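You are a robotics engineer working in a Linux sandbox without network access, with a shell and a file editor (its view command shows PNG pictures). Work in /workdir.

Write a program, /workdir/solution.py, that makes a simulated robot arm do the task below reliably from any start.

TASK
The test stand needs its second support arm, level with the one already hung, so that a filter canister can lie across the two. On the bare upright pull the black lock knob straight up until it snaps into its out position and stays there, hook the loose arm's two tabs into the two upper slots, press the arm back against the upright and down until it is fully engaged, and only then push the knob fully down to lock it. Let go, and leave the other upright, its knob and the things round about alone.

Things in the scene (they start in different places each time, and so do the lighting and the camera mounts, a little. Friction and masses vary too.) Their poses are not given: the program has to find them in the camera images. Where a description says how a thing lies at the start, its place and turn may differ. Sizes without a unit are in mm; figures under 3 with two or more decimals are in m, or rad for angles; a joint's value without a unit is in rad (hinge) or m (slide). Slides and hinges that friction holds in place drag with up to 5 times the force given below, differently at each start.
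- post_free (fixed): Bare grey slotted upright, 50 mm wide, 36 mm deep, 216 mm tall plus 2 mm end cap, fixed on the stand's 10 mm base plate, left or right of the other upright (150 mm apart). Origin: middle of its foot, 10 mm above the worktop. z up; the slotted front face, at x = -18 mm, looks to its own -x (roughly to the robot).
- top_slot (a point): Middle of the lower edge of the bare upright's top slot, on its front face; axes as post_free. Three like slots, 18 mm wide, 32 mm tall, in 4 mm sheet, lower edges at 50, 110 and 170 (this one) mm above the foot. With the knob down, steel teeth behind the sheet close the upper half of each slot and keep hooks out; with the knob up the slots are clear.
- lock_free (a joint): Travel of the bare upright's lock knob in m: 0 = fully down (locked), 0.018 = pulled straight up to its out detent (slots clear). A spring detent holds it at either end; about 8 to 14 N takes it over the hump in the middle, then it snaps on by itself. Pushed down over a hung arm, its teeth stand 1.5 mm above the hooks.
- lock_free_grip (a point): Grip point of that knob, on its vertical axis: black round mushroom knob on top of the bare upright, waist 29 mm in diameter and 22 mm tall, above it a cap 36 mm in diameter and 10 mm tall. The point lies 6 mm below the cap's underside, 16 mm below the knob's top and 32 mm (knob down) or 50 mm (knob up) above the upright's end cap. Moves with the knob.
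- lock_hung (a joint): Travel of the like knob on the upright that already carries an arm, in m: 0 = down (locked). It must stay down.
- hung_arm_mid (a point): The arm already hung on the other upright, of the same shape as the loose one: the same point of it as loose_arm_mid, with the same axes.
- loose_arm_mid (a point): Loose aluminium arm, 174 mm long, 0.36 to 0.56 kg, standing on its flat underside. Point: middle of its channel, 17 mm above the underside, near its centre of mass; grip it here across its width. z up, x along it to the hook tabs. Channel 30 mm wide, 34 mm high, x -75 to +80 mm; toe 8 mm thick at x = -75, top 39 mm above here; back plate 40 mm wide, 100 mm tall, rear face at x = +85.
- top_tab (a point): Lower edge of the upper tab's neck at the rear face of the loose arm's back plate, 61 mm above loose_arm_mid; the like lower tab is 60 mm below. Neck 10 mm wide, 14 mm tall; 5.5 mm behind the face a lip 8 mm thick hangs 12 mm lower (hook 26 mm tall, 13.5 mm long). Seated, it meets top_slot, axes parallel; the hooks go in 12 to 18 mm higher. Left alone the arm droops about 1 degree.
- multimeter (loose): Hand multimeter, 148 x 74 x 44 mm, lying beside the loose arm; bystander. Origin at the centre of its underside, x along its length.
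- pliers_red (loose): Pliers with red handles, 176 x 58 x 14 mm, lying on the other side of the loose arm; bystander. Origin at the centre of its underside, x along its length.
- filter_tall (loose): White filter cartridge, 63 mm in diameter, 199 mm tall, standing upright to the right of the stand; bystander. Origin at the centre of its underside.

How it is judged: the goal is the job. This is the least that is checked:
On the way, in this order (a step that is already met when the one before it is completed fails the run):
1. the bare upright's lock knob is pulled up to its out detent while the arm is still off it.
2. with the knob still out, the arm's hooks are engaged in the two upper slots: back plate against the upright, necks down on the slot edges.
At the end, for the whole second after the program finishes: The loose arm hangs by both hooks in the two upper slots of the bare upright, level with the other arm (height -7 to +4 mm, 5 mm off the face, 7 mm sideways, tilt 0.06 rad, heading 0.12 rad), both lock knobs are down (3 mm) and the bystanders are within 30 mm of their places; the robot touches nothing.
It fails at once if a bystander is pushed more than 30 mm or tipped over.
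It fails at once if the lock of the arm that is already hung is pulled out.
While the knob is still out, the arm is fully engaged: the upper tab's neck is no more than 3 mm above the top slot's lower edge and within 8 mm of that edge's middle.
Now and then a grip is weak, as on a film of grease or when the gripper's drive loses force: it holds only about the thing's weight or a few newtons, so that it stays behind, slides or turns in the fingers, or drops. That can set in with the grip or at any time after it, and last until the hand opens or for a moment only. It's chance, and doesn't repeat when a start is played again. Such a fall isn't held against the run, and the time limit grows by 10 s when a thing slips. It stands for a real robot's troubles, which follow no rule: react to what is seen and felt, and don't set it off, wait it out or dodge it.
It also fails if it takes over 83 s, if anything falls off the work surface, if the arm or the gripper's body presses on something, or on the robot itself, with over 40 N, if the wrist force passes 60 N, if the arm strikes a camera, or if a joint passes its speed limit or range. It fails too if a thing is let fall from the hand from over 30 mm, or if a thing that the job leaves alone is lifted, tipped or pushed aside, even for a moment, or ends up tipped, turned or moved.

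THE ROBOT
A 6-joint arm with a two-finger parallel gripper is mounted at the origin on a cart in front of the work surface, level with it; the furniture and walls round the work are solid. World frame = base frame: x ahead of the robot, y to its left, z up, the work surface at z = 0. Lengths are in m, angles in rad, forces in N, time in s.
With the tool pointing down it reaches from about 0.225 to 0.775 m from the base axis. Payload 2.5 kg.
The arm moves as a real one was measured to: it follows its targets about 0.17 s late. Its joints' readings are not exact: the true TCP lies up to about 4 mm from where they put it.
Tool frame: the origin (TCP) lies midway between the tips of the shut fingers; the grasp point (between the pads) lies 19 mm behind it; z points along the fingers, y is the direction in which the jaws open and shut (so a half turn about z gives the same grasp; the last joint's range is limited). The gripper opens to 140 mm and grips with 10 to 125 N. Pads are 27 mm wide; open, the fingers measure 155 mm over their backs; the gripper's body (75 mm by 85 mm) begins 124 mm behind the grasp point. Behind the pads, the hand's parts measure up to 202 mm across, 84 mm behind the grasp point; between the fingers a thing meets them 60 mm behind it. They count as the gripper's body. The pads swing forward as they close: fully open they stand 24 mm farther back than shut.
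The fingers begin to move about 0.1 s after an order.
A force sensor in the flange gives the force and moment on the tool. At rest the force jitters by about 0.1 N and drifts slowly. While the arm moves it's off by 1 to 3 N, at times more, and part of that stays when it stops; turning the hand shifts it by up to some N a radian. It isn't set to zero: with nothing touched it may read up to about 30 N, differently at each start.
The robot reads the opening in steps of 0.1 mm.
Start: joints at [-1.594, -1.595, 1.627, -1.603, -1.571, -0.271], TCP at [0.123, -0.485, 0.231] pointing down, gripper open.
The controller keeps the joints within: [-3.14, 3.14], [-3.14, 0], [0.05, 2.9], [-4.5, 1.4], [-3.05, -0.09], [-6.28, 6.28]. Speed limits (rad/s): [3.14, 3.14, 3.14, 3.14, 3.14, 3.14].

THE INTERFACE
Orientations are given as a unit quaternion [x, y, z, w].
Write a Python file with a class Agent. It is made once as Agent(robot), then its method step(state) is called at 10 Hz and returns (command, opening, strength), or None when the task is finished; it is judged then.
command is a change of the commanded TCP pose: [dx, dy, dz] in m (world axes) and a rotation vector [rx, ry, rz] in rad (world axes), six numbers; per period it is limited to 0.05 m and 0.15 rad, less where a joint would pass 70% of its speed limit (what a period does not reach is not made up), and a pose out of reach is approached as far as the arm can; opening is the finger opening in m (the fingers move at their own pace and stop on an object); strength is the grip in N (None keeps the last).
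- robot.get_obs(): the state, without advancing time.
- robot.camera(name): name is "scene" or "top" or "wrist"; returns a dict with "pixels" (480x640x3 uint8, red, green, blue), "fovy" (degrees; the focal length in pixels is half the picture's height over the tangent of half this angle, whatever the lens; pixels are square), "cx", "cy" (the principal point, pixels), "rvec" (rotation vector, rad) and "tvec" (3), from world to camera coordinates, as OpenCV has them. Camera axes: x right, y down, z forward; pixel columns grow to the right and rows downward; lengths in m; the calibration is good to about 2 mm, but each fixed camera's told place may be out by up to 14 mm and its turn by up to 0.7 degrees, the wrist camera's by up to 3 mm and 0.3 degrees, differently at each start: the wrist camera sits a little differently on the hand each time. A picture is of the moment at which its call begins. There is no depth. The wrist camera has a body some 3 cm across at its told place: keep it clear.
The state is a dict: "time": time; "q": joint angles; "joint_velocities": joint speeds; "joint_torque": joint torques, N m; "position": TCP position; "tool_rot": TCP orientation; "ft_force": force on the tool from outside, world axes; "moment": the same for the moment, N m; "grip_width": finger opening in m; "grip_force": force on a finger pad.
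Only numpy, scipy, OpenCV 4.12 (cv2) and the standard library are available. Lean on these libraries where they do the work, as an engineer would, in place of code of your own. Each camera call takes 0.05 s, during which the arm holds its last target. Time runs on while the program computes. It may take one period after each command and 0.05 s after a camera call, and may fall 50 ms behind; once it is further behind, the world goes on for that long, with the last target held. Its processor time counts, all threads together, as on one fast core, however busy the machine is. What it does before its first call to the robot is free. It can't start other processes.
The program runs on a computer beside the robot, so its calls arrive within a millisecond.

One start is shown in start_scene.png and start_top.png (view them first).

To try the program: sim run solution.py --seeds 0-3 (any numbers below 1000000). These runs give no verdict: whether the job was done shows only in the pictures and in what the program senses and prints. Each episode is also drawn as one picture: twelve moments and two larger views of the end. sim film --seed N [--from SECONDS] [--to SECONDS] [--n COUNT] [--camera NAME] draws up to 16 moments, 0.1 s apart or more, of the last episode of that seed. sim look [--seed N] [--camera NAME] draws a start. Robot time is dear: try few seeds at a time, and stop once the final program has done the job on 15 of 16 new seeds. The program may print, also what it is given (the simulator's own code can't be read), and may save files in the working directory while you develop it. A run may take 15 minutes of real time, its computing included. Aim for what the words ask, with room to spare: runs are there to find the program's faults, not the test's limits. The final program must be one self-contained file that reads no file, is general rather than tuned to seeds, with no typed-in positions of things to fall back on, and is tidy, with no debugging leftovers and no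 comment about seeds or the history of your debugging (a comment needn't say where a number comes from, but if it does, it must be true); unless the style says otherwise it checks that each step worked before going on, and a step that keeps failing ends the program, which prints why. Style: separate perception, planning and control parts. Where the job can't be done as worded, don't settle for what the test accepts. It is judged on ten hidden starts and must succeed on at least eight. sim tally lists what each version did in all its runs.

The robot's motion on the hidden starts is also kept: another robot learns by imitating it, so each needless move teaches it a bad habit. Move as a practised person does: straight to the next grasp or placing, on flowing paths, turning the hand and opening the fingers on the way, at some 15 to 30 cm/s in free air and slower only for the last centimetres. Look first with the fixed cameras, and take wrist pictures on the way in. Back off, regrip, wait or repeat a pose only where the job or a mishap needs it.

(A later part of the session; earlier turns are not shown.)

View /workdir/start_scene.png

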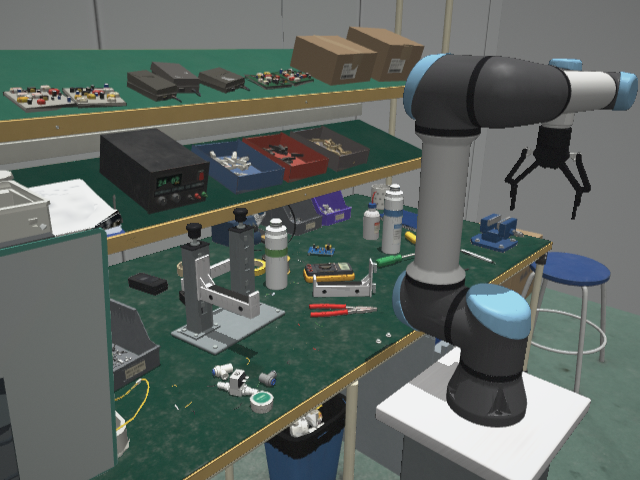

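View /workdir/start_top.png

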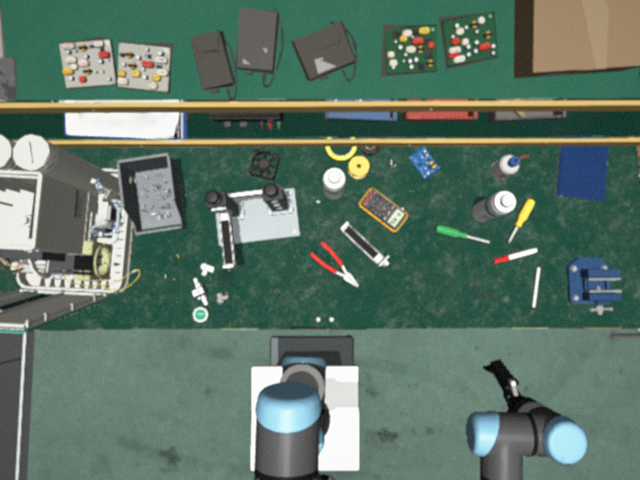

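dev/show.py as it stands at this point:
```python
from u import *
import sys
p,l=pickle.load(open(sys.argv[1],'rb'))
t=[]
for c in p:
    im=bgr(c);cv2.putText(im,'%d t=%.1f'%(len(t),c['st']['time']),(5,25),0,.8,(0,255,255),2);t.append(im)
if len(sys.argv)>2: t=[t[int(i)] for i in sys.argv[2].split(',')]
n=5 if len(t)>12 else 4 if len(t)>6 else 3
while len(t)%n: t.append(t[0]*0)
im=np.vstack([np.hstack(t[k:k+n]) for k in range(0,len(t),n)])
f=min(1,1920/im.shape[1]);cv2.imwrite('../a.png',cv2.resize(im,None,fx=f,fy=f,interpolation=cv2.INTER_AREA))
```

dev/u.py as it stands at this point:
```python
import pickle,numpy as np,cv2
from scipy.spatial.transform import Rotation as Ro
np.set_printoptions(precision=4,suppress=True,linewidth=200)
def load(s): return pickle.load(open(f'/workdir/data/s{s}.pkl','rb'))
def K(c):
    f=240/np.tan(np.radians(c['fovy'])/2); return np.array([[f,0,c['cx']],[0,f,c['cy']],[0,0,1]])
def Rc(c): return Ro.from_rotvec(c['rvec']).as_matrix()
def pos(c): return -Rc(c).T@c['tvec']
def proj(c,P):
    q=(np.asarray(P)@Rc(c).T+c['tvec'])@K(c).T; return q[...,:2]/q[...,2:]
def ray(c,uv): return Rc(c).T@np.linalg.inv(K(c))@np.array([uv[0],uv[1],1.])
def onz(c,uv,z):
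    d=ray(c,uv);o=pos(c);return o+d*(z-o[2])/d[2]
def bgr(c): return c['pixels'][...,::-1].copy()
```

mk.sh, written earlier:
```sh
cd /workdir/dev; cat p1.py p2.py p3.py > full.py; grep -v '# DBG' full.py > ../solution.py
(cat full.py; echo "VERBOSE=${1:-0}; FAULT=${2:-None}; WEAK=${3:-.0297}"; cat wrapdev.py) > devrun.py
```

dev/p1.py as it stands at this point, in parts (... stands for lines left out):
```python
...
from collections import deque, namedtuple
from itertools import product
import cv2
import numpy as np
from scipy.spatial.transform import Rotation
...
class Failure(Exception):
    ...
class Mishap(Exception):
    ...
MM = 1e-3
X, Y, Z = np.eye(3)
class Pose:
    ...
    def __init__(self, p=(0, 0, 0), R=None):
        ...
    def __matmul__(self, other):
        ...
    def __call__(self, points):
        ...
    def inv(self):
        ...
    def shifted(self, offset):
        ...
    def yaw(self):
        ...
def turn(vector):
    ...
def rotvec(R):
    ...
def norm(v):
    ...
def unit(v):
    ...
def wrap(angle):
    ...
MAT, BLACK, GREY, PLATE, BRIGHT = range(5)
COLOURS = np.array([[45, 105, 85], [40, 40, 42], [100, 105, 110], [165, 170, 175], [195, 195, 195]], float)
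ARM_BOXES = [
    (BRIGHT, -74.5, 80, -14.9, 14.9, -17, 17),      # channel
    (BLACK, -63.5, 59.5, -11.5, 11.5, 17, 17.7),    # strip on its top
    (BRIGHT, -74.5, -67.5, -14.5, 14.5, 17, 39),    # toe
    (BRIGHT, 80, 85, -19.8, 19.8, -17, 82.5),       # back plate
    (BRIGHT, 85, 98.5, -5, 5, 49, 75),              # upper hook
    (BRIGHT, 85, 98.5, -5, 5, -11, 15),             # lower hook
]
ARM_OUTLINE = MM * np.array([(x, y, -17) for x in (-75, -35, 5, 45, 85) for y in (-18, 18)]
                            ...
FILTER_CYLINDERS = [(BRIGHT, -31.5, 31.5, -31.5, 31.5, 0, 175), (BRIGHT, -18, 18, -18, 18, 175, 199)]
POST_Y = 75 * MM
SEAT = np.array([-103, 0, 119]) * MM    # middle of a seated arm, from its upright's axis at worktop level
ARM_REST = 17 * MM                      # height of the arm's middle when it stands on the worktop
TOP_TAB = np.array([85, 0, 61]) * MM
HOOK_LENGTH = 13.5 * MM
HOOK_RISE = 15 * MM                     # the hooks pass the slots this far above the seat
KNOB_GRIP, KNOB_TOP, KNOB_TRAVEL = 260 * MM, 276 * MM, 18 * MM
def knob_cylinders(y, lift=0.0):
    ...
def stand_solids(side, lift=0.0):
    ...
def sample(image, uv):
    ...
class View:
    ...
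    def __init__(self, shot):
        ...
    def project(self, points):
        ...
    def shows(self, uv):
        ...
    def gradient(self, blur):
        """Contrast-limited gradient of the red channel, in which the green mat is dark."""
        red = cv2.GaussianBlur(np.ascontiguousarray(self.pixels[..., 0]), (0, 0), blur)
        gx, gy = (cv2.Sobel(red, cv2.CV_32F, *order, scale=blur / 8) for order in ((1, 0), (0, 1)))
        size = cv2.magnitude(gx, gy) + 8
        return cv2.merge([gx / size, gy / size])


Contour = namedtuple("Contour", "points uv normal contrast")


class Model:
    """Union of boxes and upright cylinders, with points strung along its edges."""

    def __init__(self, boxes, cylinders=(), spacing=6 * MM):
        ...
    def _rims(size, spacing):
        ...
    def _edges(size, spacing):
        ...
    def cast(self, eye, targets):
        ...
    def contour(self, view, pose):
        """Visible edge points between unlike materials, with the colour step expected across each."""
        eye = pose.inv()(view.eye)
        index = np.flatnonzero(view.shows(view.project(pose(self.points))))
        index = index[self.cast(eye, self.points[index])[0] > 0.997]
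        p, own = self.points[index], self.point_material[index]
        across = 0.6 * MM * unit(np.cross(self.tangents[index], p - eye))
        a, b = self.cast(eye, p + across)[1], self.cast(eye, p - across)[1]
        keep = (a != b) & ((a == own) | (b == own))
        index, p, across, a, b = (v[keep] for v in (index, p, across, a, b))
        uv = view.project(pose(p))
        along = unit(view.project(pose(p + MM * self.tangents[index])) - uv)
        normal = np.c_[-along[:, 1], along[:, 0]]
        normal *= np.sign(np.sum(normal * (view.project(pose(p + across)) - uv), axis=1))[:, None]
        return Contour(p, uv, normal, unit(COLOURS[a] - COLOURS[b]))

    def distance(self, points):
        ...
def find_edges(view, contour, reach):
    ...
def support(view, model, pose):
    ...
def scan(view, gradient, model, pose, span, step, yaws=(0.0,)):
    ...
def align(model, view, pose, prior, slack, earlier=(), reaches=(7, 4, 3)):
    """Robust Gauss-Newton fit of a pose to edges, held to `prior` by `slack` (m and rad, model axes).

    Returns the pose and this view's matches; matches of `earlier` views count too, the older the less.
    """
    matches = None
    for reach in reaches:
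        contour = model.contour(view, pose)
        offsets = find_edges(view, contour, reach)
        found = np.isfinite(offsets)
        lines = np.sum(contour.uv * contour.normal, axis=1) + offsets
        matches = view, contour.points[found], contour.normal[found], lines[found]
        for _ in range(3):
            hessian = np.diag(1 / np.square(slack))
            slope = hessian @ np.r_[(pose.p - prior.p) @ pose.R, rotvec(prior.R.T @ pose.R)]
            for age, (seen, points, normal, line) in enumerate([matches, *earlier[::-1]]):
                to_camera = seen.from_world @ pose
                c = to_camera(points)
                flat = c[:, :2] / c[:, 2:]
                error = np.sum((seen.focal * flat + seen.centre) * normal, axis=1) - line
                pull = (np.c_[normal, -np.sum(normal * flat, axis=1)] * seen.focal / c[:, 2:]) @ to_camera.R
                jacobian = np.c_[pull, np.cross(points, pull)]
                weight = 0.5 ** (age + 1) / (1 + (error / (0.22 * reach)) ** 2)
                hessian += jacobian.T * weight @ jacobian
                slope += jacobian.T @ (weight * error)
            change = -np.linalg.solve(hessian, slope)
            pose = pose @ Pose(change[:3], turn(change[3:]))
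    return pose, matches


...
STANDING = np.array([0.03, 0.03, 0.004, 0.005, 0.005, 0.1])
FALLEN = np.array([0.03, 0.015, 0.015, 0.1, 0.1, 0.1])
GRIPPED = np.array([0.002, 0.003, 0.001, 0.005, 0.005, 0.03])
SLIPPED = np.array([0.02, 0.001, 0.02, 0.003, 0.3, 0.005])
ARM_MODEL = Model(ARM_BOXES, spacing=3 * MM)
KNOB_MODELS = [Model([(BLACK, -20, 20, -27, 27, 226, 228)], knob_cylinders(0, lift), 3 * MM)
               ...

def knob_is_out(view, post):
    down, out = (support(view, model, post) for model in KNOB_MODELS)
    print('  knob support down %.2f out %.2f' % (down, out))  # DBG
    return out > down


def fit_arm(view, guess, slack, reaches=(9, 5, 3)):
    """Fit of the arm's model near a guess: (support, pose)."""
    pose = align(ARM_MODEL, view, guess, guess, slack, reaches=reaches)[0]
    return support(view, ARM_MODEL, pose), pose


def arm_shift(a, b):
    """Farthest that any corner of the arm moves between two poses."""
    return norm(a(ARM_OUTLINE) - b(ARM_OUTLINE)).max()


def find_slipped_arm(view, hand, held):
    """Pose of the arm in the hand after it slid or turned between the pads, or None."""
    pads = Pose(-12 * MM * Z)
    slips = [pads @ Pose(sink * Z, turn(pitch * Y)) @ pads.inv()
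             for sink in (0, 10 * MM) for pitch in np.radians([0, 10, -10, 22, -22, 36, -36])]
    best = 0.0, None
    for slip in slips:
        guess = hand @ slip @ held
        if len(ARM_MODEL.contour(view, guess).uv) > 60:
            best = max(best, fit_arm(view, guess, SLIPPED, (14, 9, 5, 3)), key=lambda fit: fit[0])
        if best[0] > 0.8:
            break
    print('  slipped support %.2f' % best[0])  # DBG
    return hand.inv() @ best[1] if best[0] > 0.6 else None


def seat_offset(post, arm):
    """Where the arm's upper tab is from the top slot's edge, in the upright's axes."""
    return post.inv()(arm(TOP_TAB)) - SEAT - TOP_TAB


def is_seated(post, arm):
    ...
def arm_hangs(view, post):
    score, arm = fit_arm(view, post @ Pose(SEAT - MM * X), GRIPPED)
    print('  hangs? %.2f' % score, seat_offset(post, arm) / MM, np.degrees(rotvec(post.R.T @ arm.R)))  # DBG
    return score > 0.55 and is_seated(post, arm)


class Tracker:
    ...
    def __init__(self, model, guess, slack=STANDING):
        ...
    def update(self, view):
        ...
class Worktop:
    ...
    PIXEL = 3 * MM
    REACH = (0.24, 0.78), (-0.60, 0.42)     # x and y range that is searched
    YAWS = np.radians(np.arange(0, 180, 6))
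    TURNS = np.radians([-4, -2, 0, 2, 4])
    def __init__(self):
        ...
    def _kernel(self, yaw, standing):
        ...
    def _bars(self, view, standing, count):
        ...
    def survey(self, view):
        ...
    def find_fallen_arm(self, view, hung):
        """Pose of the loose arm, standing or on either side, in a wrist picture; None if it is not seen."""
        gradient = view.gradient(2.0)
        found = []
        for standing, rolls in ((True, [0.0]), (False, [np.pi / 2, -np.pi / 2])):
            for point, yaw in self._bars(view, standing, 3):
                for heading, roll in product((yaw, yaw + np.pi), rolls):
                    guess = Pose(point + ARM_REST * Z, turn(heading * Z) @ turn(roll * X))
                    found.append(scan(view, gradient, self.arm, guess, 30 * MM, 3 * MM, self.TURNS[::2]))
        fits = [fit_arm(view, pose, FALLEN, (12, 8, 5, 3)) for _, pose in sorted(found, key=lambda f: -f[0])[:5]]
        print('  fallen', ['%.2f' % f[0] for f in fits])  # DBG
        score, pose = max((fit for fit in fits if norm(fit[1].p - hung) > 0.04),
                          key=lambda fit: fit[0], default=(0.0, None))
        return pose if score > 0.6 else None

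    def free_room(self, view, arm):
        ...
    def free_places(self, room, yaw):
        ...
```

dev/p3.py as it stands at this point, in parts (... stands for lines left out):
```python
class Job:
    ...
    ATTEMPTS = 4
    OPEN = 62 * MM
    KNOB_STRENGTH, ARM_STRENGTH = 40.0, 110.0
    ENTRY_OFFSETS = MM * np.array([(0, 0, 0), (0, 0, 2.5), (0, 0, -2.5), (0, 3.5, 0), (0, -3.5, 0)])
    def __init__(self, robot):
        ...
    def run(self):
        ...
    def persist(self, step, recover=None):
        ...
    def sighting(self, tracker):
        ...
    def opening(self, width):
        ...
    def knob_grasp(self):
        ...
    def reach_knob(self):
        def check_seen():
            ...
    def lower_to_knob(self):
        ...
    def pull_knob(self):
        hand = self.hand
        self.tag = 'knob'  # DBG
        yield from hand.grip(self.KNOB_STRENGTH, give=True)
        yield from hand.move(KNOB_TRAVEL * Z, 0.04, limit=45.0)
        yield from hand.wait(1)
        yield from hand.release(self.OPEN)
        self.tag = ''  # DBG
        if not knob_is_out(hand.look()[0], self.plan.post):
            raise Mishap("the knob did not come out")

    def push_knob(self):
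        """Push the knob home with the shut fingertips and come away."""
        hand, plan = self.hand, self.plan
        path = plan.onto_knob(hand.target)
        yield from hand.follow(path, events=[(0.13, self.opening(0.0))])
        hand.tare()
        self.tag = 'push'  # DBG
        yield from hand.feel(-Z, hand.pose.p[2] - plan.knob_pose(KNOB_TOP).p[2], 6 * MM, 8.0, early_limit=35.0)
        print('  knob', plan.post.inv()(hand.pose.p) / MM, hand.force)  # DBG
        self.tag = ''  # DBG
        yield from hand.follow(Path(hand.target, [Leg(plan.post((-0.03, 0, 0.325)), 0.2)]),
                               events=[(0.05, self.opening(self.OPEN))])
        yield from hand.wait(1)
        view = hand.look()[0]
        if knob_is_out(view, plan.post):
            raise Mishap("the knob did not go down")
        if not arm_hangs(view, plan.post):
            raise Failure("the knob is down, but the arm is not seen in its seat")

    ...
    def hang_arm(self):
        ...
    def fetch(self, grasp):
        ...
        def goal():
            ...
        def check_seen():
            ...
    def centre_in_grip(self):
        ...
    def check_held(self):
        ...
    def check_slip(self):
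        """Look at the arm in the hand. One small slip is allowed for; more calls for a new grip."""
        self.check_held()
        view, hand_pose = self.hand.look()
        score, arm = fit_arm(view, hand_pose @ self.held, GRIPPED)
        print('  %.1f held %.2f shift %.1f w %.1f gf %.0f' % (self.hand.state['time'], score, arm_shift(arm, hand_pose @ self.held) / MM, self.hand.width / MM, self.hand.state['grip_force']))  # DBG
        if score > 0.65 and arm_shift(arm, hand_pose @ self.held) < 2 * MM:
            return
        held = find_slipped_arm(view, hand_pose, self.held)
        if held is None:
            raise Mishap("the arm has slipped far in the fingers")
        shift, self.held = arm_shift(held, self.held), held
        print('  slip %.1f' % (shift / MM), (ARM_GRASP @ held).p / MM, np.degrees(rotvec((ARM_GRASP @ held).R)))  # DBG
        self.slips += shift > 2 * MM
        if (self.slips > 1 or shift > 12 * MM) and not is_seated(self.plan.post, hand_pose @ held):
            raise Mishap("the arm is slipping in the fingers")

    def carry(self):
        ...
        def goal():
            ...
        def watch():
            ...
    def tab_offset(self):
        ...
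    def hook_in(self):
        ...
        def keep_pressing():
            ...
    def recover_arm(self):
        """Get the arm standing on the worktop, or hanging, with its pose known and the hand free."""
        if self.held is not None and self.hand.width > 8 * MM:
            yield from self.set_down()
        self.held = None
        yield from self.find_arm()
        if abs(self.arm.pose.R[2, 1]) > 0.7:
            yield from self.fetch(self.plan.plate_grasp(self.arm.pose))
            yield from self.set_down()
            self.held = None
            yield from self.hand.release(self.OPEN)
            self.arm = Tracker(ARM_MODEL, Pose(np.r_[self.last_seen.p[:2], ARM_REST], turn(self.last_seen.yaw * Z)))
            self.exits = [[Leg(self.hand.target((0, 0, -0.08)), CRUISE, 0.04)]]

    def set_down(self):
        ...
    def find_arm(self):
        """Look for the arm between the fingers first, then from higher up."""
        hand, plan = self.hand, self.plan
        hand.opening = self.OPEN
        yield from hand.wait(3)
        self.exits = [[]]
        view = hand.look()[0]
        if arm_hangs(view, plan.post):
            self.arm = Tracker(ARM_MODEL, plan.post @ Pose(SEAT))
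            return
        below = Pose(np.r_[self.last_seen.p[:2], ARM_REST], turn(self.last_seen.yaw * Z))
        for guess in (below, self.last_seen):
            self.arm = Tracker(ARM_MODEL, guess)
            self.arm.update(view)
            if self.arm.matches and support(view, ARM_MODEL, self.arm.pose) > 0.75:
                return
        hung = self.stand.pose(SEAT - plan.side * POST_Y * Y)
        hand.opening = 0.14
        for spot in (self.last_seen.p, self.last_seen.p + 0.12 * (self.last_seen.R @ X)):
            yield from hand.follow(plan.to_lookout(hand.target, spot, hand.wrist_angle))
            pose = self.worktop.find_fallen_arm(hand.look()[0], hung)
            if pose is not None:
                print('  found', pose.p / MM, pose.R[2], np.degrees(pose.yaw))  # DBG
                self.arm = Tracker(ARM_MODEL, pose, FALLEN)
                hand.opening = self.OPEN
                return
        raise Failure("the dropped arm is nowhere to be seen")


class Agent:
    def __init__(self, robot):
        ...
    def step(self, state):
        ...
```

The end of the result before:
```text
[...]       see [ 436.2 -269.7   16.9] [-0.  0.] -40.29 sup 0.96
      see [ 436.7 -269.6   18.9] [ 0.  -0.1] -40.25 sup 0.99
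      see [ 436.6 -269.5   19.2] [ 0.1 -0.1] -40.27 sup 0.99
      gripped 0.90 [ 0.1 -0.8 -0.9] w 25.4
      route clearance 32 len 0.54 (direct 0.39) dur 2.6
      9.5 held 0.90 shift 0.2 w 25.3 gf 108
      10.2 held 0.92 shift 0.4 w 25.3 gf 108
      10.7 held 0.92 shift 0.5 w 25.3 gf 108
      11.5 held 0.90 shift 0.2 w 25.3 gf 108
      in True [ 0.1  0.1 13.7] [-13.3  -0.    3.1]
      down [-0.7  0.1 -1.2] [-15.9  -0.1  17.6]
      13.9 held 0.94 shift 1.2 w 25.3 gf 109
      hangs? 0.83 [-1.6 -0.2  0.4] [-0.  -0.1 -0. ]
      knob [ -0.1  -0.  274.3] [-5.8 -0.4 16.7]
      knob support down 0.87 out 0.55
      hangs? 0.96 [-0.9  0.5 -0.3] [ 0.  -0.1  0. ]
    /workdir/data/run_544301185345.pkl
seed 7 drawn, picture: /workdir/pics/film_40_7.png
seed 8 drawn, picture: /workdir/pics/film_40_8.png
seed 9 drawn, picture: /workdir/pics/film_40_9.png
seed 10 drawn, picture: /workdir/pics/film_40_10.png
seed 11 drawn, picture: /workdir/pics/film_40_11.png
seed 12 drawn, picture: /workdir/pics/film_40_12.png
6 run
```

```bash
cd /workdir/dev; python show.py ../data/run_552586758141.pkl 1,4,5,13,14,16; cp ../a.png ../b.png; python show.py ../data/run_512311478514.pkl 4,13,14
```

View /workdir/b.png

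View /workdir/a.png

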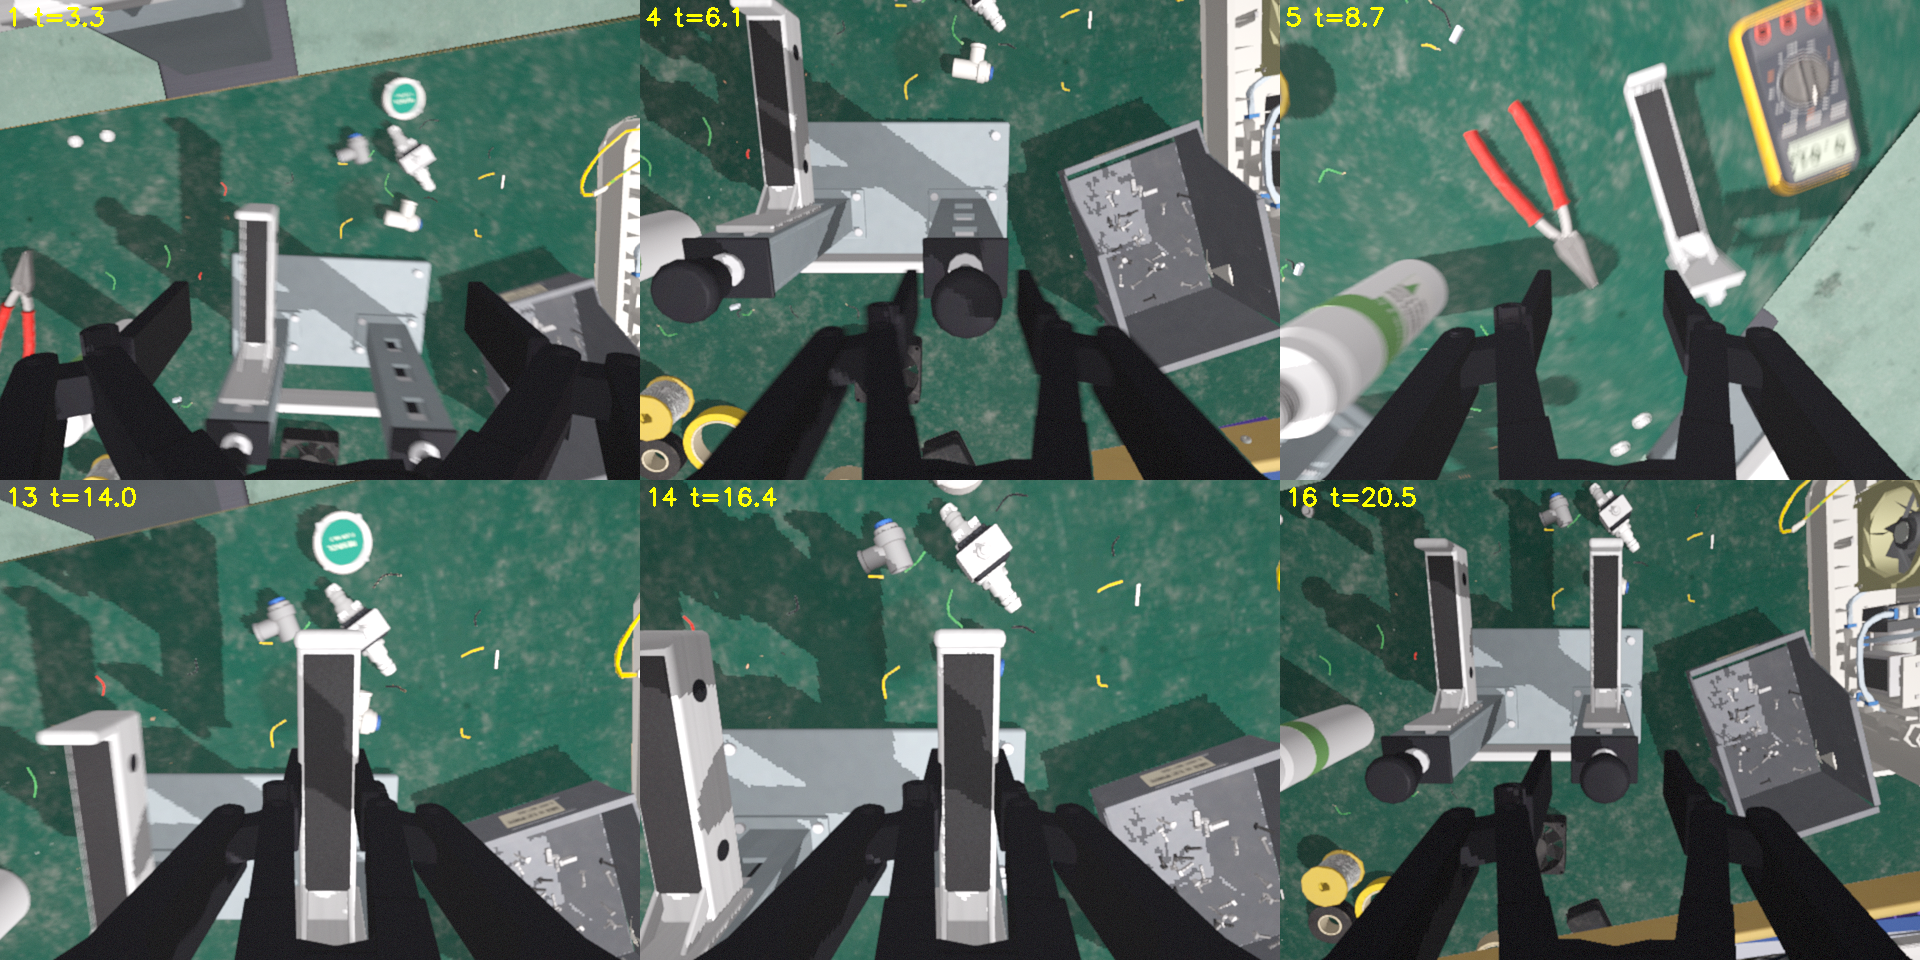

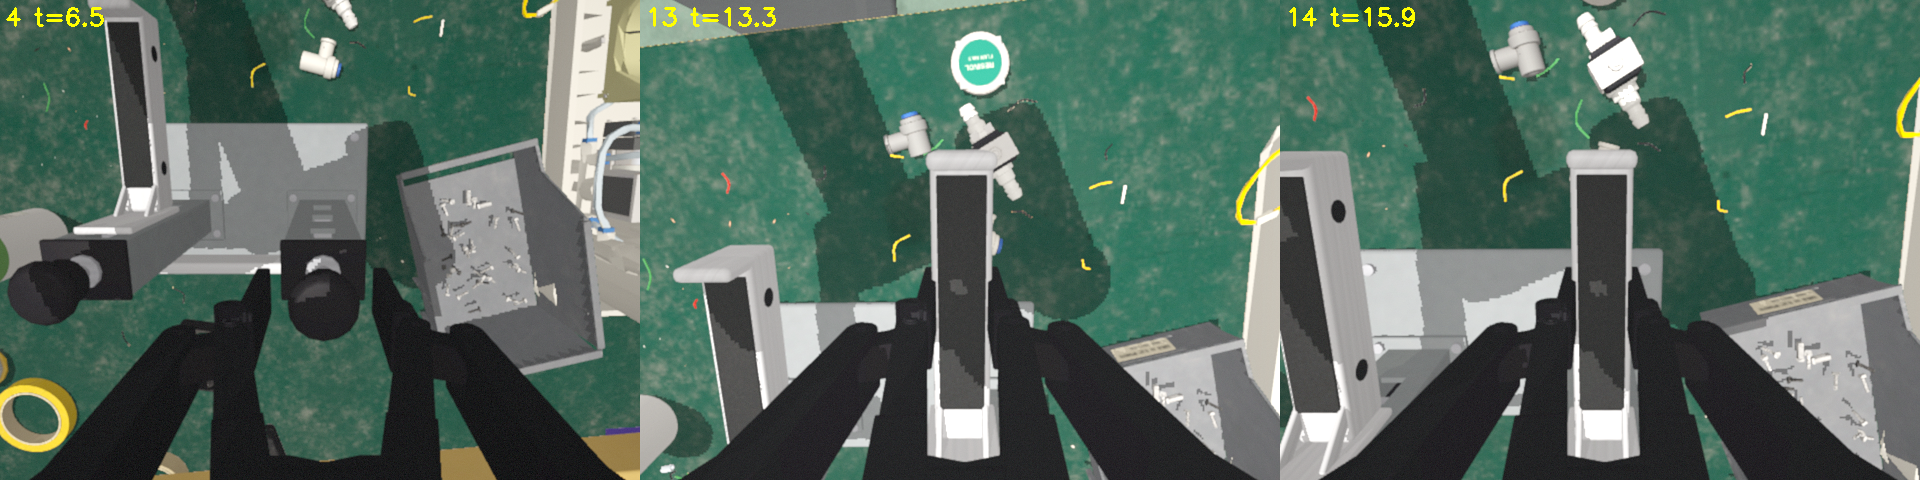

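```bash
cd /workdir/dev; python - <<'E'
s=open('p1.py').read()
s=s.replace('"points uv normal contrast")','"points tangents uv normal contrast black")')
s=s.replace("return Contour(p, uv, normal, unit(COLOURS[a] - COLOURS[b]))","return Contour(p, self.tangents[index], uv, normal, unit(COLOURS[a] - COLOURS[b]), (a == BLACK) | (b == BLACK))")
s=s.replace('''def fit_arm(view, guess, slack, reaches=(9, 5, 3)):
    """Fit of the arm's model near a guess: (support, pose)."""
    pose = align(ARM_MODEL, view, guess, guess, slack, reaches=reaches)[0]
    return support(view, ARM_MODEL, pose), pose
''','''def fit_arm(view, guess, slack, reaches=(9, 5, 3)):
    """Fit of an upright arm near a guess: (score, pose).

    The score is the support for the sides or the ends of its black strip, whichever is less;
    unlike the outline, these do not depend on what lies behind the arm.
    """
    pose = align(ARM_MODEL, view, guess, guess, slack, reaches=reaches)[0]
    contour = ARM_MODEL.contour(view, pose)
    found = np.abs(find_edges(view, contour, 3)) < 1.8
    groups = [contour.black & (contour.tangents[:, axis] > 0.5) for axis in (0, 1)]
    return min(found[group].sum() / max(group.sum(), 6) for group in groups), pose
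''')
s=s.replace('''        fits = [fit_arm(view, pose, FALLEN, (12, 8, 5, 3)) for _, pose in sorted(found, key=lambda f: -f[0])[:5]]
''','''        poses = [align(ARM_MODEL, view, pose, pose, FALLEN, reaches=(12, 8, 5, 3))[0]
                 for _, pose in sorted(found, key=lambda match: -match[0])[:5]]
        fits = [(support(view, ARM_MODEL, pose), pose) for pose in poses]
''')
s=s.replace("weight = 0.5 ** (age + 1) /","weight = 0.5 * 0.3 ** age /")
open('p1.py','w').write(s)
s=open('p3.py').read()
s=s.replace('''        if not knob_is_out(hand.look()[0], self.plan.post):
''','''        view = hand.look()[0]
        self.stand.model = Model(*stand_solids(self.plan.side, KNOB_TRAVEL))
        self.stand.update(view)
        if not knob_is_out(view, self.plan.post):
''')
open('p3.py','w').write(s)
E
sh mk.sh; cat > t_held.py <<'E'
from u import pickle,np,cv2
from full import *
import glob
np.set_printoptions(precision=2,suppress=True,linewidth=200)
def wview(c):
    st=c['st'];v=View(c);P=Pose(st['position'],Rotation.from_quat(st['tool_rot']).as_matrix());h=st['grip_width']/2
    v.fingertips=v.project(P([[.0135,s*h,-.024*(h/.07)**2] for s in(1,-1)]));return v,P
if __name__=='__main__':
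  for f in sorted(glob.glob('../data/run_5*')):
    p,l=pickle.load(open(f,'rb'));held=ARM_GRASP.inv();r=[];w=[]
    for c in p:
        if c['name']=='wrist' and .02<c['st']['grip_width']<.03:
            v,P=wview(c);s,q=fit_arm(v,P@held,GRIPPED)
            if not r: held=P.inv()@q
            r.append(s)
    for d in (Pose([.004,0,0]),Pose([.008,0,0]),Pose([-.012,0,0]),Pose([0,0,.006]),Pose([0,0,.012]),Pose(R=turn(.1*Y)),Pose(R=turn(-.2*Y)),Pose(R=turn(.35*Y))):
        s,q=fit_arm(v,P@held@d,GRIPPED);h=find_slipped_arm(v,P,held@d);w.append('%.2f/%.0f/%.1f'%(s,arm_shift(q,P@held@d)/MM,arm_shift(h,held)/MM if h else -1))
    print(np.array(r),*w)
    W=Worktop();st,side,_,_=W.survey(View(p[0]));T=Tracker(Model(*stand_solids(side)),st)
    for i in(1,2,3):T.update(wview(p[i])[0])
    T.model=Model(*stand_solids(side,.018));T.update(wview(p[4])[0]);post=T.pose@Pose(side*POST_Y*Y)
    for i in (3,4,-3):knob_is_out(wview(p[i])[0],post)
E
python t_held.py | grep -v slipped
```

```text
[1. 1. 1. 1. 1. 1. 1.] 1.00/4/1.2 0.00/2/2.3 0.32/1/-1.0 0.73/2/1.3 0.73/2/1.3 0.77/3/1.2 0.53/3/2.3 0.08/2/1.2
  see [597.78 206.41  -2.08] [ 0.09 -0.32] -5.91 sup 0.89
  see [597.21 206.22  -1.6 ] [ 0.05 -0.3 ] -5.96 sup 0.94
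  see [596.82 206.46  -1.37] [ 0.07 -0.17] -5.95 sup 0.94
  see [596.63 206.59  -1.72] [ 0.04 -0.06] -5.92 sup 0.90
  knob support down 0.85 out 0.48
  knob support down 0.63 out 0.90
  knob support down 0.99 out 0.55
[1. 1. 1. 1. 1.] 1.00/5/1.7 0.00/2/2.6 0.05/1/23.8 0.73/2/1.8 0.73/2/1.8 0.70/2/1.7 0.57/3/2.6 0.14/1/1.8
  see [614.46 124.27   1.42] [ 0.37 -0.45] -6.71 sup 0.82
  see [613.84 123.79   1.52] [ 0.4  -0.62] -6.82 sup 0.89
  see [613.04 123.66   1.36] [ 0.36 -0.44] -6.83 sup 0.90
  see [612.86 123.53   1.12] [ 0.35 -0.41] -6.86 sup 0.86
  knob support down 0.88 out 0.51
  knob support down 0.64 out 0.89
  knob support down 0.98 out 0.55
[1. 1. 1. 1. 1. 1. 1.] 1.00/5/1.0 0.00/2/2.7 0.13/0/46.7 0.70/2/2.6 0.73/2/2.5 0.07/1/1.5 0.57/3/2.7 0.00/1/2.3
  see [591.66 171.04   0.2 ] [ 0.36 -0.38] -10.40 sup 0.85
  see [590.58 170.56   0.74] [ 0.3  -0.44] -10.43 sup 0.92
  see [589.92 170.59   0.38] [ 0.3  -0.22] -10.38 sup 0.91
  see [589.53 170.74   0.11] [ 0.28 -0.2 ] -10.34 sup 0.87
  knob support down 0.86 out 0.53
  knob support down 0.63 out 0.88
  knob support down 0.95 out 0.51
[1. 1. 1. 1. 1. 1. 1.] 1.00/5/2.2 0.00/2/2.4 0.07/2/129.9 0.73/2/2.1 0.71/1/2.1 0.79/3/1.9 0.57/4/2.4 0.00/3/2.3
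  see [582.33 181.86  -0.61] [ 0.34 -0.27] -7.71 sup 0.81
  see [581.48 181.15   0.42] [ 0.2  -0.29] -7.78 sup 0.92
  see [581.09 180.95   0.39] [ 0.18 -0.1 ] -7.76 sup 0.91
  see [580.51 181.08   0.41] [0.19 0.01] -7.72 sup 0.87
  knob support down 0.86 out 0.49
  knob support down 0.62 out 0.88
  knob support down 0.75 out 0.37
[1. 1. 1. 1. 1. 1.] 1.00/5/1.7 0.00/2/2.4 0.00/0/2.4 0.73/2/1.7 0.73/2/1.7 0.77/3/1.7 0.57/3/2.4 0.00/2/1.7
  see [622.4   25.18   1.25] [ 0.12 -0.63] 2.92 sup 0.91
  see [621.3   25.03   1.94] [ 0.   -0.54] 2.81 sup 0.91
  see [620.38  25.38   2.09] [ 0.05 -0.33] 2.78 sup 0.91
  see [620.16  25.5    1.81] [ 0.03 -0.31] 2.82 sup 0.86
  knob support down 0.74 out 0.51
  knob support down 0.64 out 0.89
  knob support down 0.87 out 0.57
[1. 1. 1. 1. 1. 1. 1.] 1.00/5/1.5 0.00/2/2.0 0.00/0/131.7 0.73/2/1.5 0.70/2/1.5 0.69/3/1.5 0.57/4/2.0 0.00/4/2.0
  see [581.54 188.2   -0.14] [ 0.5  -0.48] -11.87 sup 0.67
  see [582.04 187.45  -1.14] [ 0.51 -0.34] -11.88 sup 0.86
  see [581.12 186.5   -1.42] [ 0.43 -0.23] -11.98 sup 0.91
  see [579.92 186.44  -1.67] [ 0.39 -0.16] -11.94 sup 0.85
  knob support down 0.67 out 0.36
  knob support down 0.66 out 0.88
  knob support down 0.96 out 0.51
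```

```bash
cd /workdir/dev; python - <<'E'
s=open('p1.py').read()
s=s.replace('''    groups = [contour.black & (contour.tangents[:, axis] > 0.5) for axis in (0, 1)]
    return min(found[group].sum() / max(group.sum(), 6) for group in groups), pose
''','''    sides, ends = (contour.black & (contour.tangents[:, axis] > 0.5) for axis in (0, 1))
    return min(found[sides].sum() / max(sides.sum(), 50), found[ends].sum() / max(ends.sum(), 10)), pose
''')
a=s.index("    slips = [pads");b=s.index("def seat_offset")
s=s[:a]+'''    for pitch, slide in product(np.radians([0, 10, -10, 22, -22, 36, -36]), (0 * Z, 0.01 * Z, 0.012 * X, -0.012 * X)):
        guess = hand @ pads @ Pose(slide, turn(pitch * Y)) @ pads.inv() @ held
        score, arm = fit_arm(view, guess, SLIPPED, (14, 7, 3))
        if score > 0.8 and arm_shift(arm, guess) < 20 * MM and support(view, ARM_MODEL, arm) > 0.55:
            return hand.inv() @ arm
    return None


'''+s[b:]
s=s.replace("return score > 0.55 and is_seated","return score > 0.6 and is_seated")
open('p1.py','w').write(s)
s=open('p3.py').read()
s=s.replace("if score > 0.65 and arm_shift","if score > 0.8 and arm_shift")
open('p3.py','w').write(s)
E
sh mk.sh 0 "('drop',1.3)"; python t_held.py | grep '^\['; cd ..;  sim run dev/devrun.py --seeds 0-3
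```

```text
[0.54 0.54 0.52 0.52 0.52 0.52 0.54] 0.56/4/-1.0 0.00/2/-1.0 0.32/1/-1.0 0.52/2/-1.0 0.48/2/-1.0 0.52/3/-1.0 0.40/3/-1.0 0.08/2/-1.0
[0.52 0.52 0.52 0.52 0.52] 0.52/5/-1.0 0.00/2/-1.0 0.05/1/-1.0 0.52/2/-1.0 0.48/2/-1.0 0.52/2/-1.0 0.42/3/-1.0 0.12/1/-1.0
[0.52 0.52 0.52 0.52 0.52 0.52 0.52] 0.52/5/-1.0 0.00/2/-1.0 0.13/0/-1.0 0.52/2/-1.0 0.40/2/-1.0 0.07/1/-1.0 0.42/3/-1.0 0.00/1/-1.0
[0.52 0.52 0.52 0.52 0.52 0.52 0.52] 0.52/5/-1.0 0.00/2/-1.0 0.07/2/-1.0 0.52/2/-1.0 0.34/1/-1.0 0.52/3/-1.0 0.34/4/-1.0 0.00/3/-1.0
[0.52 0.52 0.52 0.52 0.52 0.52] 0.52/5/-1.0 0.00/2/-1.0 0.00/0/-1.0 0.52/2/-1.0 0.48/2/-1.0 0.52/3/-1.0 0.42/3/-1.0 0.00/2/-1.0
[0.52 0.52 0.52 0.52 0.52 0.52 0.52] 0.52/5/-1.0 0.00/2/-1.0 0.00/0/-1.0 0.52/2/-1.0 0.40/2/-1.0 0.52/3/-1.0 0.42/4/-1.0 0.00/4/-1.0
seed 0: ran (17.14 s, 0.14 s of it while the program computed)
  peaks (forces smoothed over 0.04 s; joint_speed as a share of its limit): {'wrist_N': 36.44, 'joint_speed': 0.55}
  printed:
      see [619.5 157.3   0.9] [ 0.2 -0.5] -12.16 sup 0.93
      see [618.9 157.    1.1] [ 0.1 -0.4] -12.19 sup 0.90
      see [618.3 156.9   1.1] [ 0.  -0.3] -12.17 sup 0.87
      see [618.2 157.1   0.9] [ 0.  -0.2] -12.19 sup 0.83
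      knob support down 0.64 out 0.90
      route clearance 25 len 0.57 (direct 0.45) dur 2.9
      see [ 460.9 -254.8   17.9] [-0. -0.] -70.13 sup 1.00
      see [ 460.8 -255.1   17.7] [-0.  -0.1] -70.24 sup 0.98
      see [ 460.7 -254.9   18.4] [-0.  -0.2] -70.25 sup 0.98
      gripped 0.52 [ 0.2  0.1 -0.8] w 25.5
    8.9 s: the arm does not sit properly in the fingers
      hangs? 0.00 [-1.  0. -0.] [0. 0. 0.]
      see [ 464.3 -256.7   18.8] [ 0.  -0.1] -70.16 sup 0.94
      route clearance 99 len 0.00 (direct 0.00) dur 0.1
      see [ 464.3 -256.7   18.8] [ 0.  -0.1] -70.16 sup 0.92
      >>> inject drop 10.2917 [ 463.9 -256.4   10.1]
      see [ 464.3 -256.7   18.9] [ 0.  -0.1] -70.16 sup 0.92
      see [ 464.3 -256.7   19.1] [ 0.  -0.1] -70.14 sup 0.89
      gripped 0.52 [ 0.   0.1 -0.8] w 25.4
    11.3 s: the arm does not sit properly in the fingers
      hangs? 0.00 [-1.  0. -0.] [0. 0. 0.]
      see [ 463.9 -256.3   19. ] [ 0.  -0.1] -70.08 sup 0.93
      route clearance 98 len 0.00 (direct 0.00) dur 0.1
      see [ 463.9 -256.3   19. ] [ 0.  -0.1] -70.08 sup 0.93
      see [ 463.9 -256.3   19. ] [ 0.  -0.1] -70.08 sup 0.93
      see [ 463.9 -256.3   18.9] [ 0.  -0.1] -70.08 sup 0.93
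      gripped 0.52 [ 0.   0.1 -0.6] w 25.4
    13.4 s: the arm does not sit properly in the fingers
      hangs? 0.00 [-1.  0. -0.] [0. 0. 0.]
      see [ 463.9 -256.3   18.9] [ 0.  -0.1] -70.02 sup 0.94
      route clearance 98 len 0.00 (direct 0.00) dur 0.1
      see [ 463.9 -256.3   18.9] [ 0.  -0.1] -70.02 sup 0.93
      see [ 463.9 -256.3   18.9] [ 0.  -0.1] -70.02 sup 0.94
      see [ 463.9 -256.3   19. ] [ 0.  -0.1] -70.01 sup 0.93
      gripped 0.52 [ 0.   0.1 -0.6] w 25.4
    15.7 s: the arm does not sit properly in the fingers
    Stopped: after 4 attempts, the arm does not sit properly in the fingers
    /workdir/data/run_694263722326.pkl
seed 1: ran (17.82 s, 0.12 s of it while the program computed)
  peaks (forces smoothed over 0.04 s; joint_speed as a share of its limit): {'wrist_N': 35.66, 'joint_speed': 0.5}
  printed:
      see [618.6 197.5   1.2] [ 0.  -0.2] 8.83 sup 0.83
      see [618.2 197.8   1.2] [ 0.3 -0.6] 8.50 sup 0.95
      see [617.5 197.7   1.2] [ 0.3 -0.4] 8.52 sup 0.91
      see [617.3 197.7   0.7] [ 0.3 -0.3] 8.51 sup 0.85
      knob support down 0.65 out 0.81
      route clearance 29 len 0.52 (direct 0.43) dur 2.7
      see [ 473.7 -181.4   16.4] [-0.  -0.1] 21.66 sup 0.96
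      see [ 473.7 -181.4   17.5] [ 0.1 -0.2] 21.71 sup 1.00
      see [ 473.6 -181.6   18.2] [ 0.1 -0.2] 21.70 sup 0.99
      gripped 0.52 [-0.  -2.4 -1.3] w 25.5
    9.2 s: the arm does not sit properly in the fingers
      hangs? 0.00 [-1.  0.  0.] [0. 0. 0.]
      see [ 478.2 -187.1   18.2] [-0.  -0.3] 21.79 sup 0.97
      route clearance 170 len 0.00 (direct 0.00) dur 0.1
      see [ 478.2 -187.1   18.2] [-0.  -0.3] 21.79 sup 0.97
      >>> inject drop 10.575 [ 477.2 -184.5   10. ]
      see [ 478.3 -187.1   18.2] [ 0.  -0.3] 21.79 sup 0.97
      see [ 478.3 -187.1   18.2] [ 0.  -0.3] 21.81 sup 0.95
      gripped 0.52 [ 0.2 -2.5 -1. ] w 25.5
    11.7 s: the arm does not sit properly in the fingers
      hangs? 0.00 [-1.  0.  0.] [0. 0. 0.]
      see [ 478.4 -187.    18.2] [-0.  -0.3] 21.88 sup 0.97
      route clearance 170 len 0.00 (direct 0.00) dur 0.1
      see [ 478.4 -187.    18.2] [-0.  -0.3] 21.88 sup 0.97
      see [ 478.4 -187.    18.2] [ 0.  -0.3] 21.88 sup 0.97
      see [ 478.4 -187.    18.1] [-0.  -0.3] 21.89 sup 0.97
      gripped 0.52 [ 0.2 -2.5 -0.9] w 25.5
    14.0 s: the arm does not sit properly in the fingers
      hangs? 0.00 [-1.  0.  0.] [0. 0. 0.]
      see [ 478.3 -187.    18.2] [-0.  -0.3] 21.98 sup 0.97
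      route clearance 170 len 0.00 (direct 0.00) dur 0.1
      see [ 478.4 -187.    18.2] [-0.  -0.3] 21.98 sup 0.97
      see [ 478.4 -187.    18.2] [-0.  -0.3] 21.98 sup 0.97
      see [ 478.4 -187.    18.1] [-0.  -0.3] 21.99 sup 0.97
      gripped 0.52 [ 0.2 -2.5 -0.9] w 25.5
    16.4 s: the arm does not sit properly in the fingers
    Stopped: after 4 attempts, the arm does not sit properly in the fingers
    /workdir/data/run_694992678847.pkl
seed 2: ran (18.82 s, 0.22 s of it while the program computed)
  peaks (forces smoothed over 0.04 s; joint_speed as a share of its limit): {'wrist_N': 31.32, 'joint_speed': 0.55}
  printed:
      see [574.2 149.3  -1.2] [ 0.4 -0.4] -12.25 sup 0.89
      see [573.2 148.8  -0.3] [ 0.3 -0.4] -12.31 sup 0.94
      see [572.7 148.7  -0.8] [ 0.3 -0.2] -12.28 sup 0.91
      see [572.3 148.7  -1.1] [ 0.3 -0.1] -12.23 sup 0.88
      knob support down 0.64 out 0.92
      route clearance 26 len 0.71 (direct 0.57) dur 3.4
      see [ 453.3 -274.9   14.9] [ 0.1 -0. ] -30.27 sup 0.96
      see [ 453.8 -274.7   15.5] [ 0.1 -0.1] -30.49 sup 1.00
      see [ 453.3 -274.5   16.6] [ 0.1 -0.1] -30.53 sup 0.99
      gripped 0.52 [ 0.1  0.1 -0.3] w 25.7
    10.1 s: the arm does not sit properly in the fingers
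      >>> inject drop 11.4667 [ 454.2 -278.     7.9]
      hangs? 0.00 [-1.  0.  0.] [0. 0. 0.]
      see [ 454.4 -278.1   17.3] [ 0.1 -0.2] -30.60 sup 0.95
      route clearance 84 len 0.00 (direct 0.00) dur 0.0
      see [ 454.4 -278.1   17.3] [ 0.1 -0.3] -30.60 sup 0.95
      see [ 454.4 -278.1   17.4] [ 0.1 -0.3] -30.63 sup 0.93
      see [ 454.4 -278.1   17.5] [ 0.  -0.2] -30.64 sup 0.90
      gripped 0.52 [ 0.1  0.1 -0.8] w 25.6
    12.7 s: the arm does not sit properly in the fingers
      hangs? 0.00 [-1.  0.  0.] [0. 0. 0.]
      see [ 454.3 -277.8   17.2] [ 0.1 -0.2] -30.70 sup 0.94
      route clearance 84 len 0.00 (direct 0.00) dur 0.1
      see [ 454.3 -277.8   17.2] [ 0.1 -0.2] -30.70 sup 0.94
      see [ 454.4 -277.9   17.2] [ 0.1 -0.2] -30.70 sup 0.94
      see [ 454.4 -277.9   17.3] [ 0.1 -0.2] -30.70 sup 0.94
      gripped 0.52 [ 0.   0.1 -0.7] w 25.6
    15.0 s: the arm does not sit properly in the fingers
      hangs? 0.00 [-1.  0.  0.] [0. 0. 0.]
      see [ 454.2 -277.8   17.3] [ 0.1 -0.2] -30.78 sup 0.96
      route clearance 84 len 0.00 (direct 0.00) dur 0.1
      see [ 454.2 -277.8   17.2] [ 0.1 -0.2] -30.78 sup 0.96
      see [ 454.2 -277.8   17.2] [ 0.1 -0.2] -30.79 sup 0.96
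      see [ 454.2 -277.8   17.2] [ 0.1 -0.2] -30.78 sup 0.94
      gripped 0.52 [ 0.1  0.1 -0.7] w 25.6
    17.4 s: the arm does not sit properly in the fingers
    Stopped: after 4 attempts, the arm does not sit properly in the fingers
    /workdir/data/run_700281050780.pkl
seed 3: ran (17.43 s, 0.13 s of it while the program computed)
  peaks (forces smoothed over 0.04 s; joint_speed as a share of its limit): {'wrist_N': 23.16, 'joint_speed': 0.55}
  printed:
      see [576.5  92.5   1.5] [ 0.1 -0.4] 2.20 sup 0.84
      see [575.7  92.1   1.6] [ 0.1 -0.5] 1.94 sup 0.86
      see [574.9  92.2   1.6] [ 0.1 -0.4] 1.97 sup 0.88
      see [574.5  92.4   1.1] [ 0.1 -0.3] 1.96 sup 0.81
      knob support down 0.63 out 0.88
      route clearance 26 len 0.47 (direct 0.38) dur 3.5
      see [ 427.7 -222.    18. ] [0.1 0. ] -147.78 sup 0.99
      see [ 427.9 -221.9   17.9] [-0.1  0. ] -147.81 sup 0.97
      see [ 428.1 -221.9   18.5] [-0.1  0. ] -147.79 sup 0.99
      gripped 0.52 [ 0.1 -0.5 -0.8] w 25.5
    9.2 s: the arm does not sit properly in the fingers
      hangs? 0.00 [-1.  0. -0.] [0. 0. 0.]
      see [ 429.6 -218.1   18.7] [-0. -0.] -147.76 sup 0.95
      route clearance 77 len 0.00 (direct 0.00) dur 0.1
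      see [ 429.6 -218.1   18.7] [-0. -0.] -147.76 sup 0.95
      see [ 429.6 -218.1   18.7] [-0. -0.] -147.76 sup 0.94
      see [ 429.6 -218.1   18.7] [-0. -0.] -147.76 sup 0.95
      gripped 0.52 [ 0.  -0.6 -0.7] w 25.4
    11.5 s: the arm does not sit properly in the fingers
      hangs? 0.00 [-1.  0. -0.] [0. 0. 0.]
      see [ 429.7 -218.    18.7] [-0.  -0.1] -147.73 sup 0.95
      route clearance 77 len 0.00 (direct 0.00) dur 0.1
      see [ 429.7 -218.    18.7] [-0.  -0.1] -147.73 sup 0.95
      see [ 429.7 -218.    18.7] [-0.  -0.1] -147.73 sup 0.96
      see [ 429.7 -218.    18.7] [-0. -0.] -147.73 sup 0.94
      gripped 0.52 [-0.  -0.6 -0.7] w 25.4
    13.7 s: the arm does not sit properly in the fingers
      hangs? 0.00 [-1.  0. -0.] [0. 0. 0.]
      see [ 429.7 -218.    18.7] [-0. -0.] -147.70 sup 0.95
      route clearance 77 len 0.00 (direct 0.00) dur 0.1
      see [ 429.7 -218.    18.7] [-0.  -0.1] -147.70 sup 0.95
      see [ 429.7 -218.    18.7] [-0.  -0.1] -147.70 sup 0.95
      see [ 429.7 -218.    18.7] [-0. -0.] -147.70 sup 0.94
      gripped 0.52 [ 0.  -0.6 -0.7] w 25.4
    16.0 s: the arm does not sit properly in the fingers
    Stopped: after 4 attempts, the arm does not sit properly in the fingers
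    /workdir/data/run_694345847665.pkl
seed 0 drawn, picture: /workdir/pics/film_44_0.png
seed 1 drawn, picture: /workdir/pics/film_44_1.png
seed 2 drawn, picture: /workdir/pics/film_44_2.png
seed 3 drawn, picture: /workdir/pics/film_44_3.png
4 run
```

```bash
cd /workdir/dev; sed -i 's/max(sides.sum(), 50)/max(sides.sum(), 20)/' p1.py; python - <<'E'
s=open('p3.py').read()
s=s.replace('''        if self.held is not None and self.hand.width > 8 * MM:
            yield from self.set_down()''','''        holding = self.held is not None and self.hand.width > 8 * MM
        if holding and self.hand.pose(self.held(ARM_OUTLINE))[:, 2].min() > 6 * MM:
            yield from self.set_down()''')
open('p3.py','w').write(s)
E
sh mk.sh 0 "('drop',1.3)"; python t_held.py | grep '^\['
```

```text
[1. 1. 1. 1. 1. 1. 1.] 1.00/4/0.9 0.00/2/2.2 0.32/1/1.3 0.73/2/1.3 0.73/2/1.0 0.77/3/1.0 0.53/3/2.2 0.08/2/2.3
[1. 1. 1. 1. 1.] 1.00/5/1.4 0.00/2/2.6 0.05/1/1.8 0.73/2/1.8 0.73/2/1.8 0.70/2/1.4 0.57/3/2.7 0.14/1/2.6
[1. 1. 1. 1. 1. 1. 1.] 1.00/5/1.9 0.00/2/2.6 0.13/0/2.6 0.70/2/2.6 0.73/2/2.6 0.07/1/1.0 0.57/3/2.6 0.00/1/2.6
[1. 1. 1. 1. 1. 1. 1.] 1.00/5/1.7 0.00/2/2.3 0.07/2/2.2 0.73/2/1.9 0.71/1/1.9 0.79/3/1.3 0.57/4/2.3 0.00/3/2.4
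[1. 1. 1. 1. 1. 1.] 1.00/5/1.6 0.00/2/2.4 0.00/0/1.7 0.73/2/1.7 0.73/2/1.7 0.77/3/1.2 0.57/3/2.4 0.00/2/2.4
[1. 1. 1. 1. 1. 1. 1.] 1.00/5/1.4 0.00/2/2.0 0.00/0/1.5 0.73/2/1.5 0.70/2/1.5 0.69/3/1.4 0.57/4/2.0 0.00/4/2.0
```

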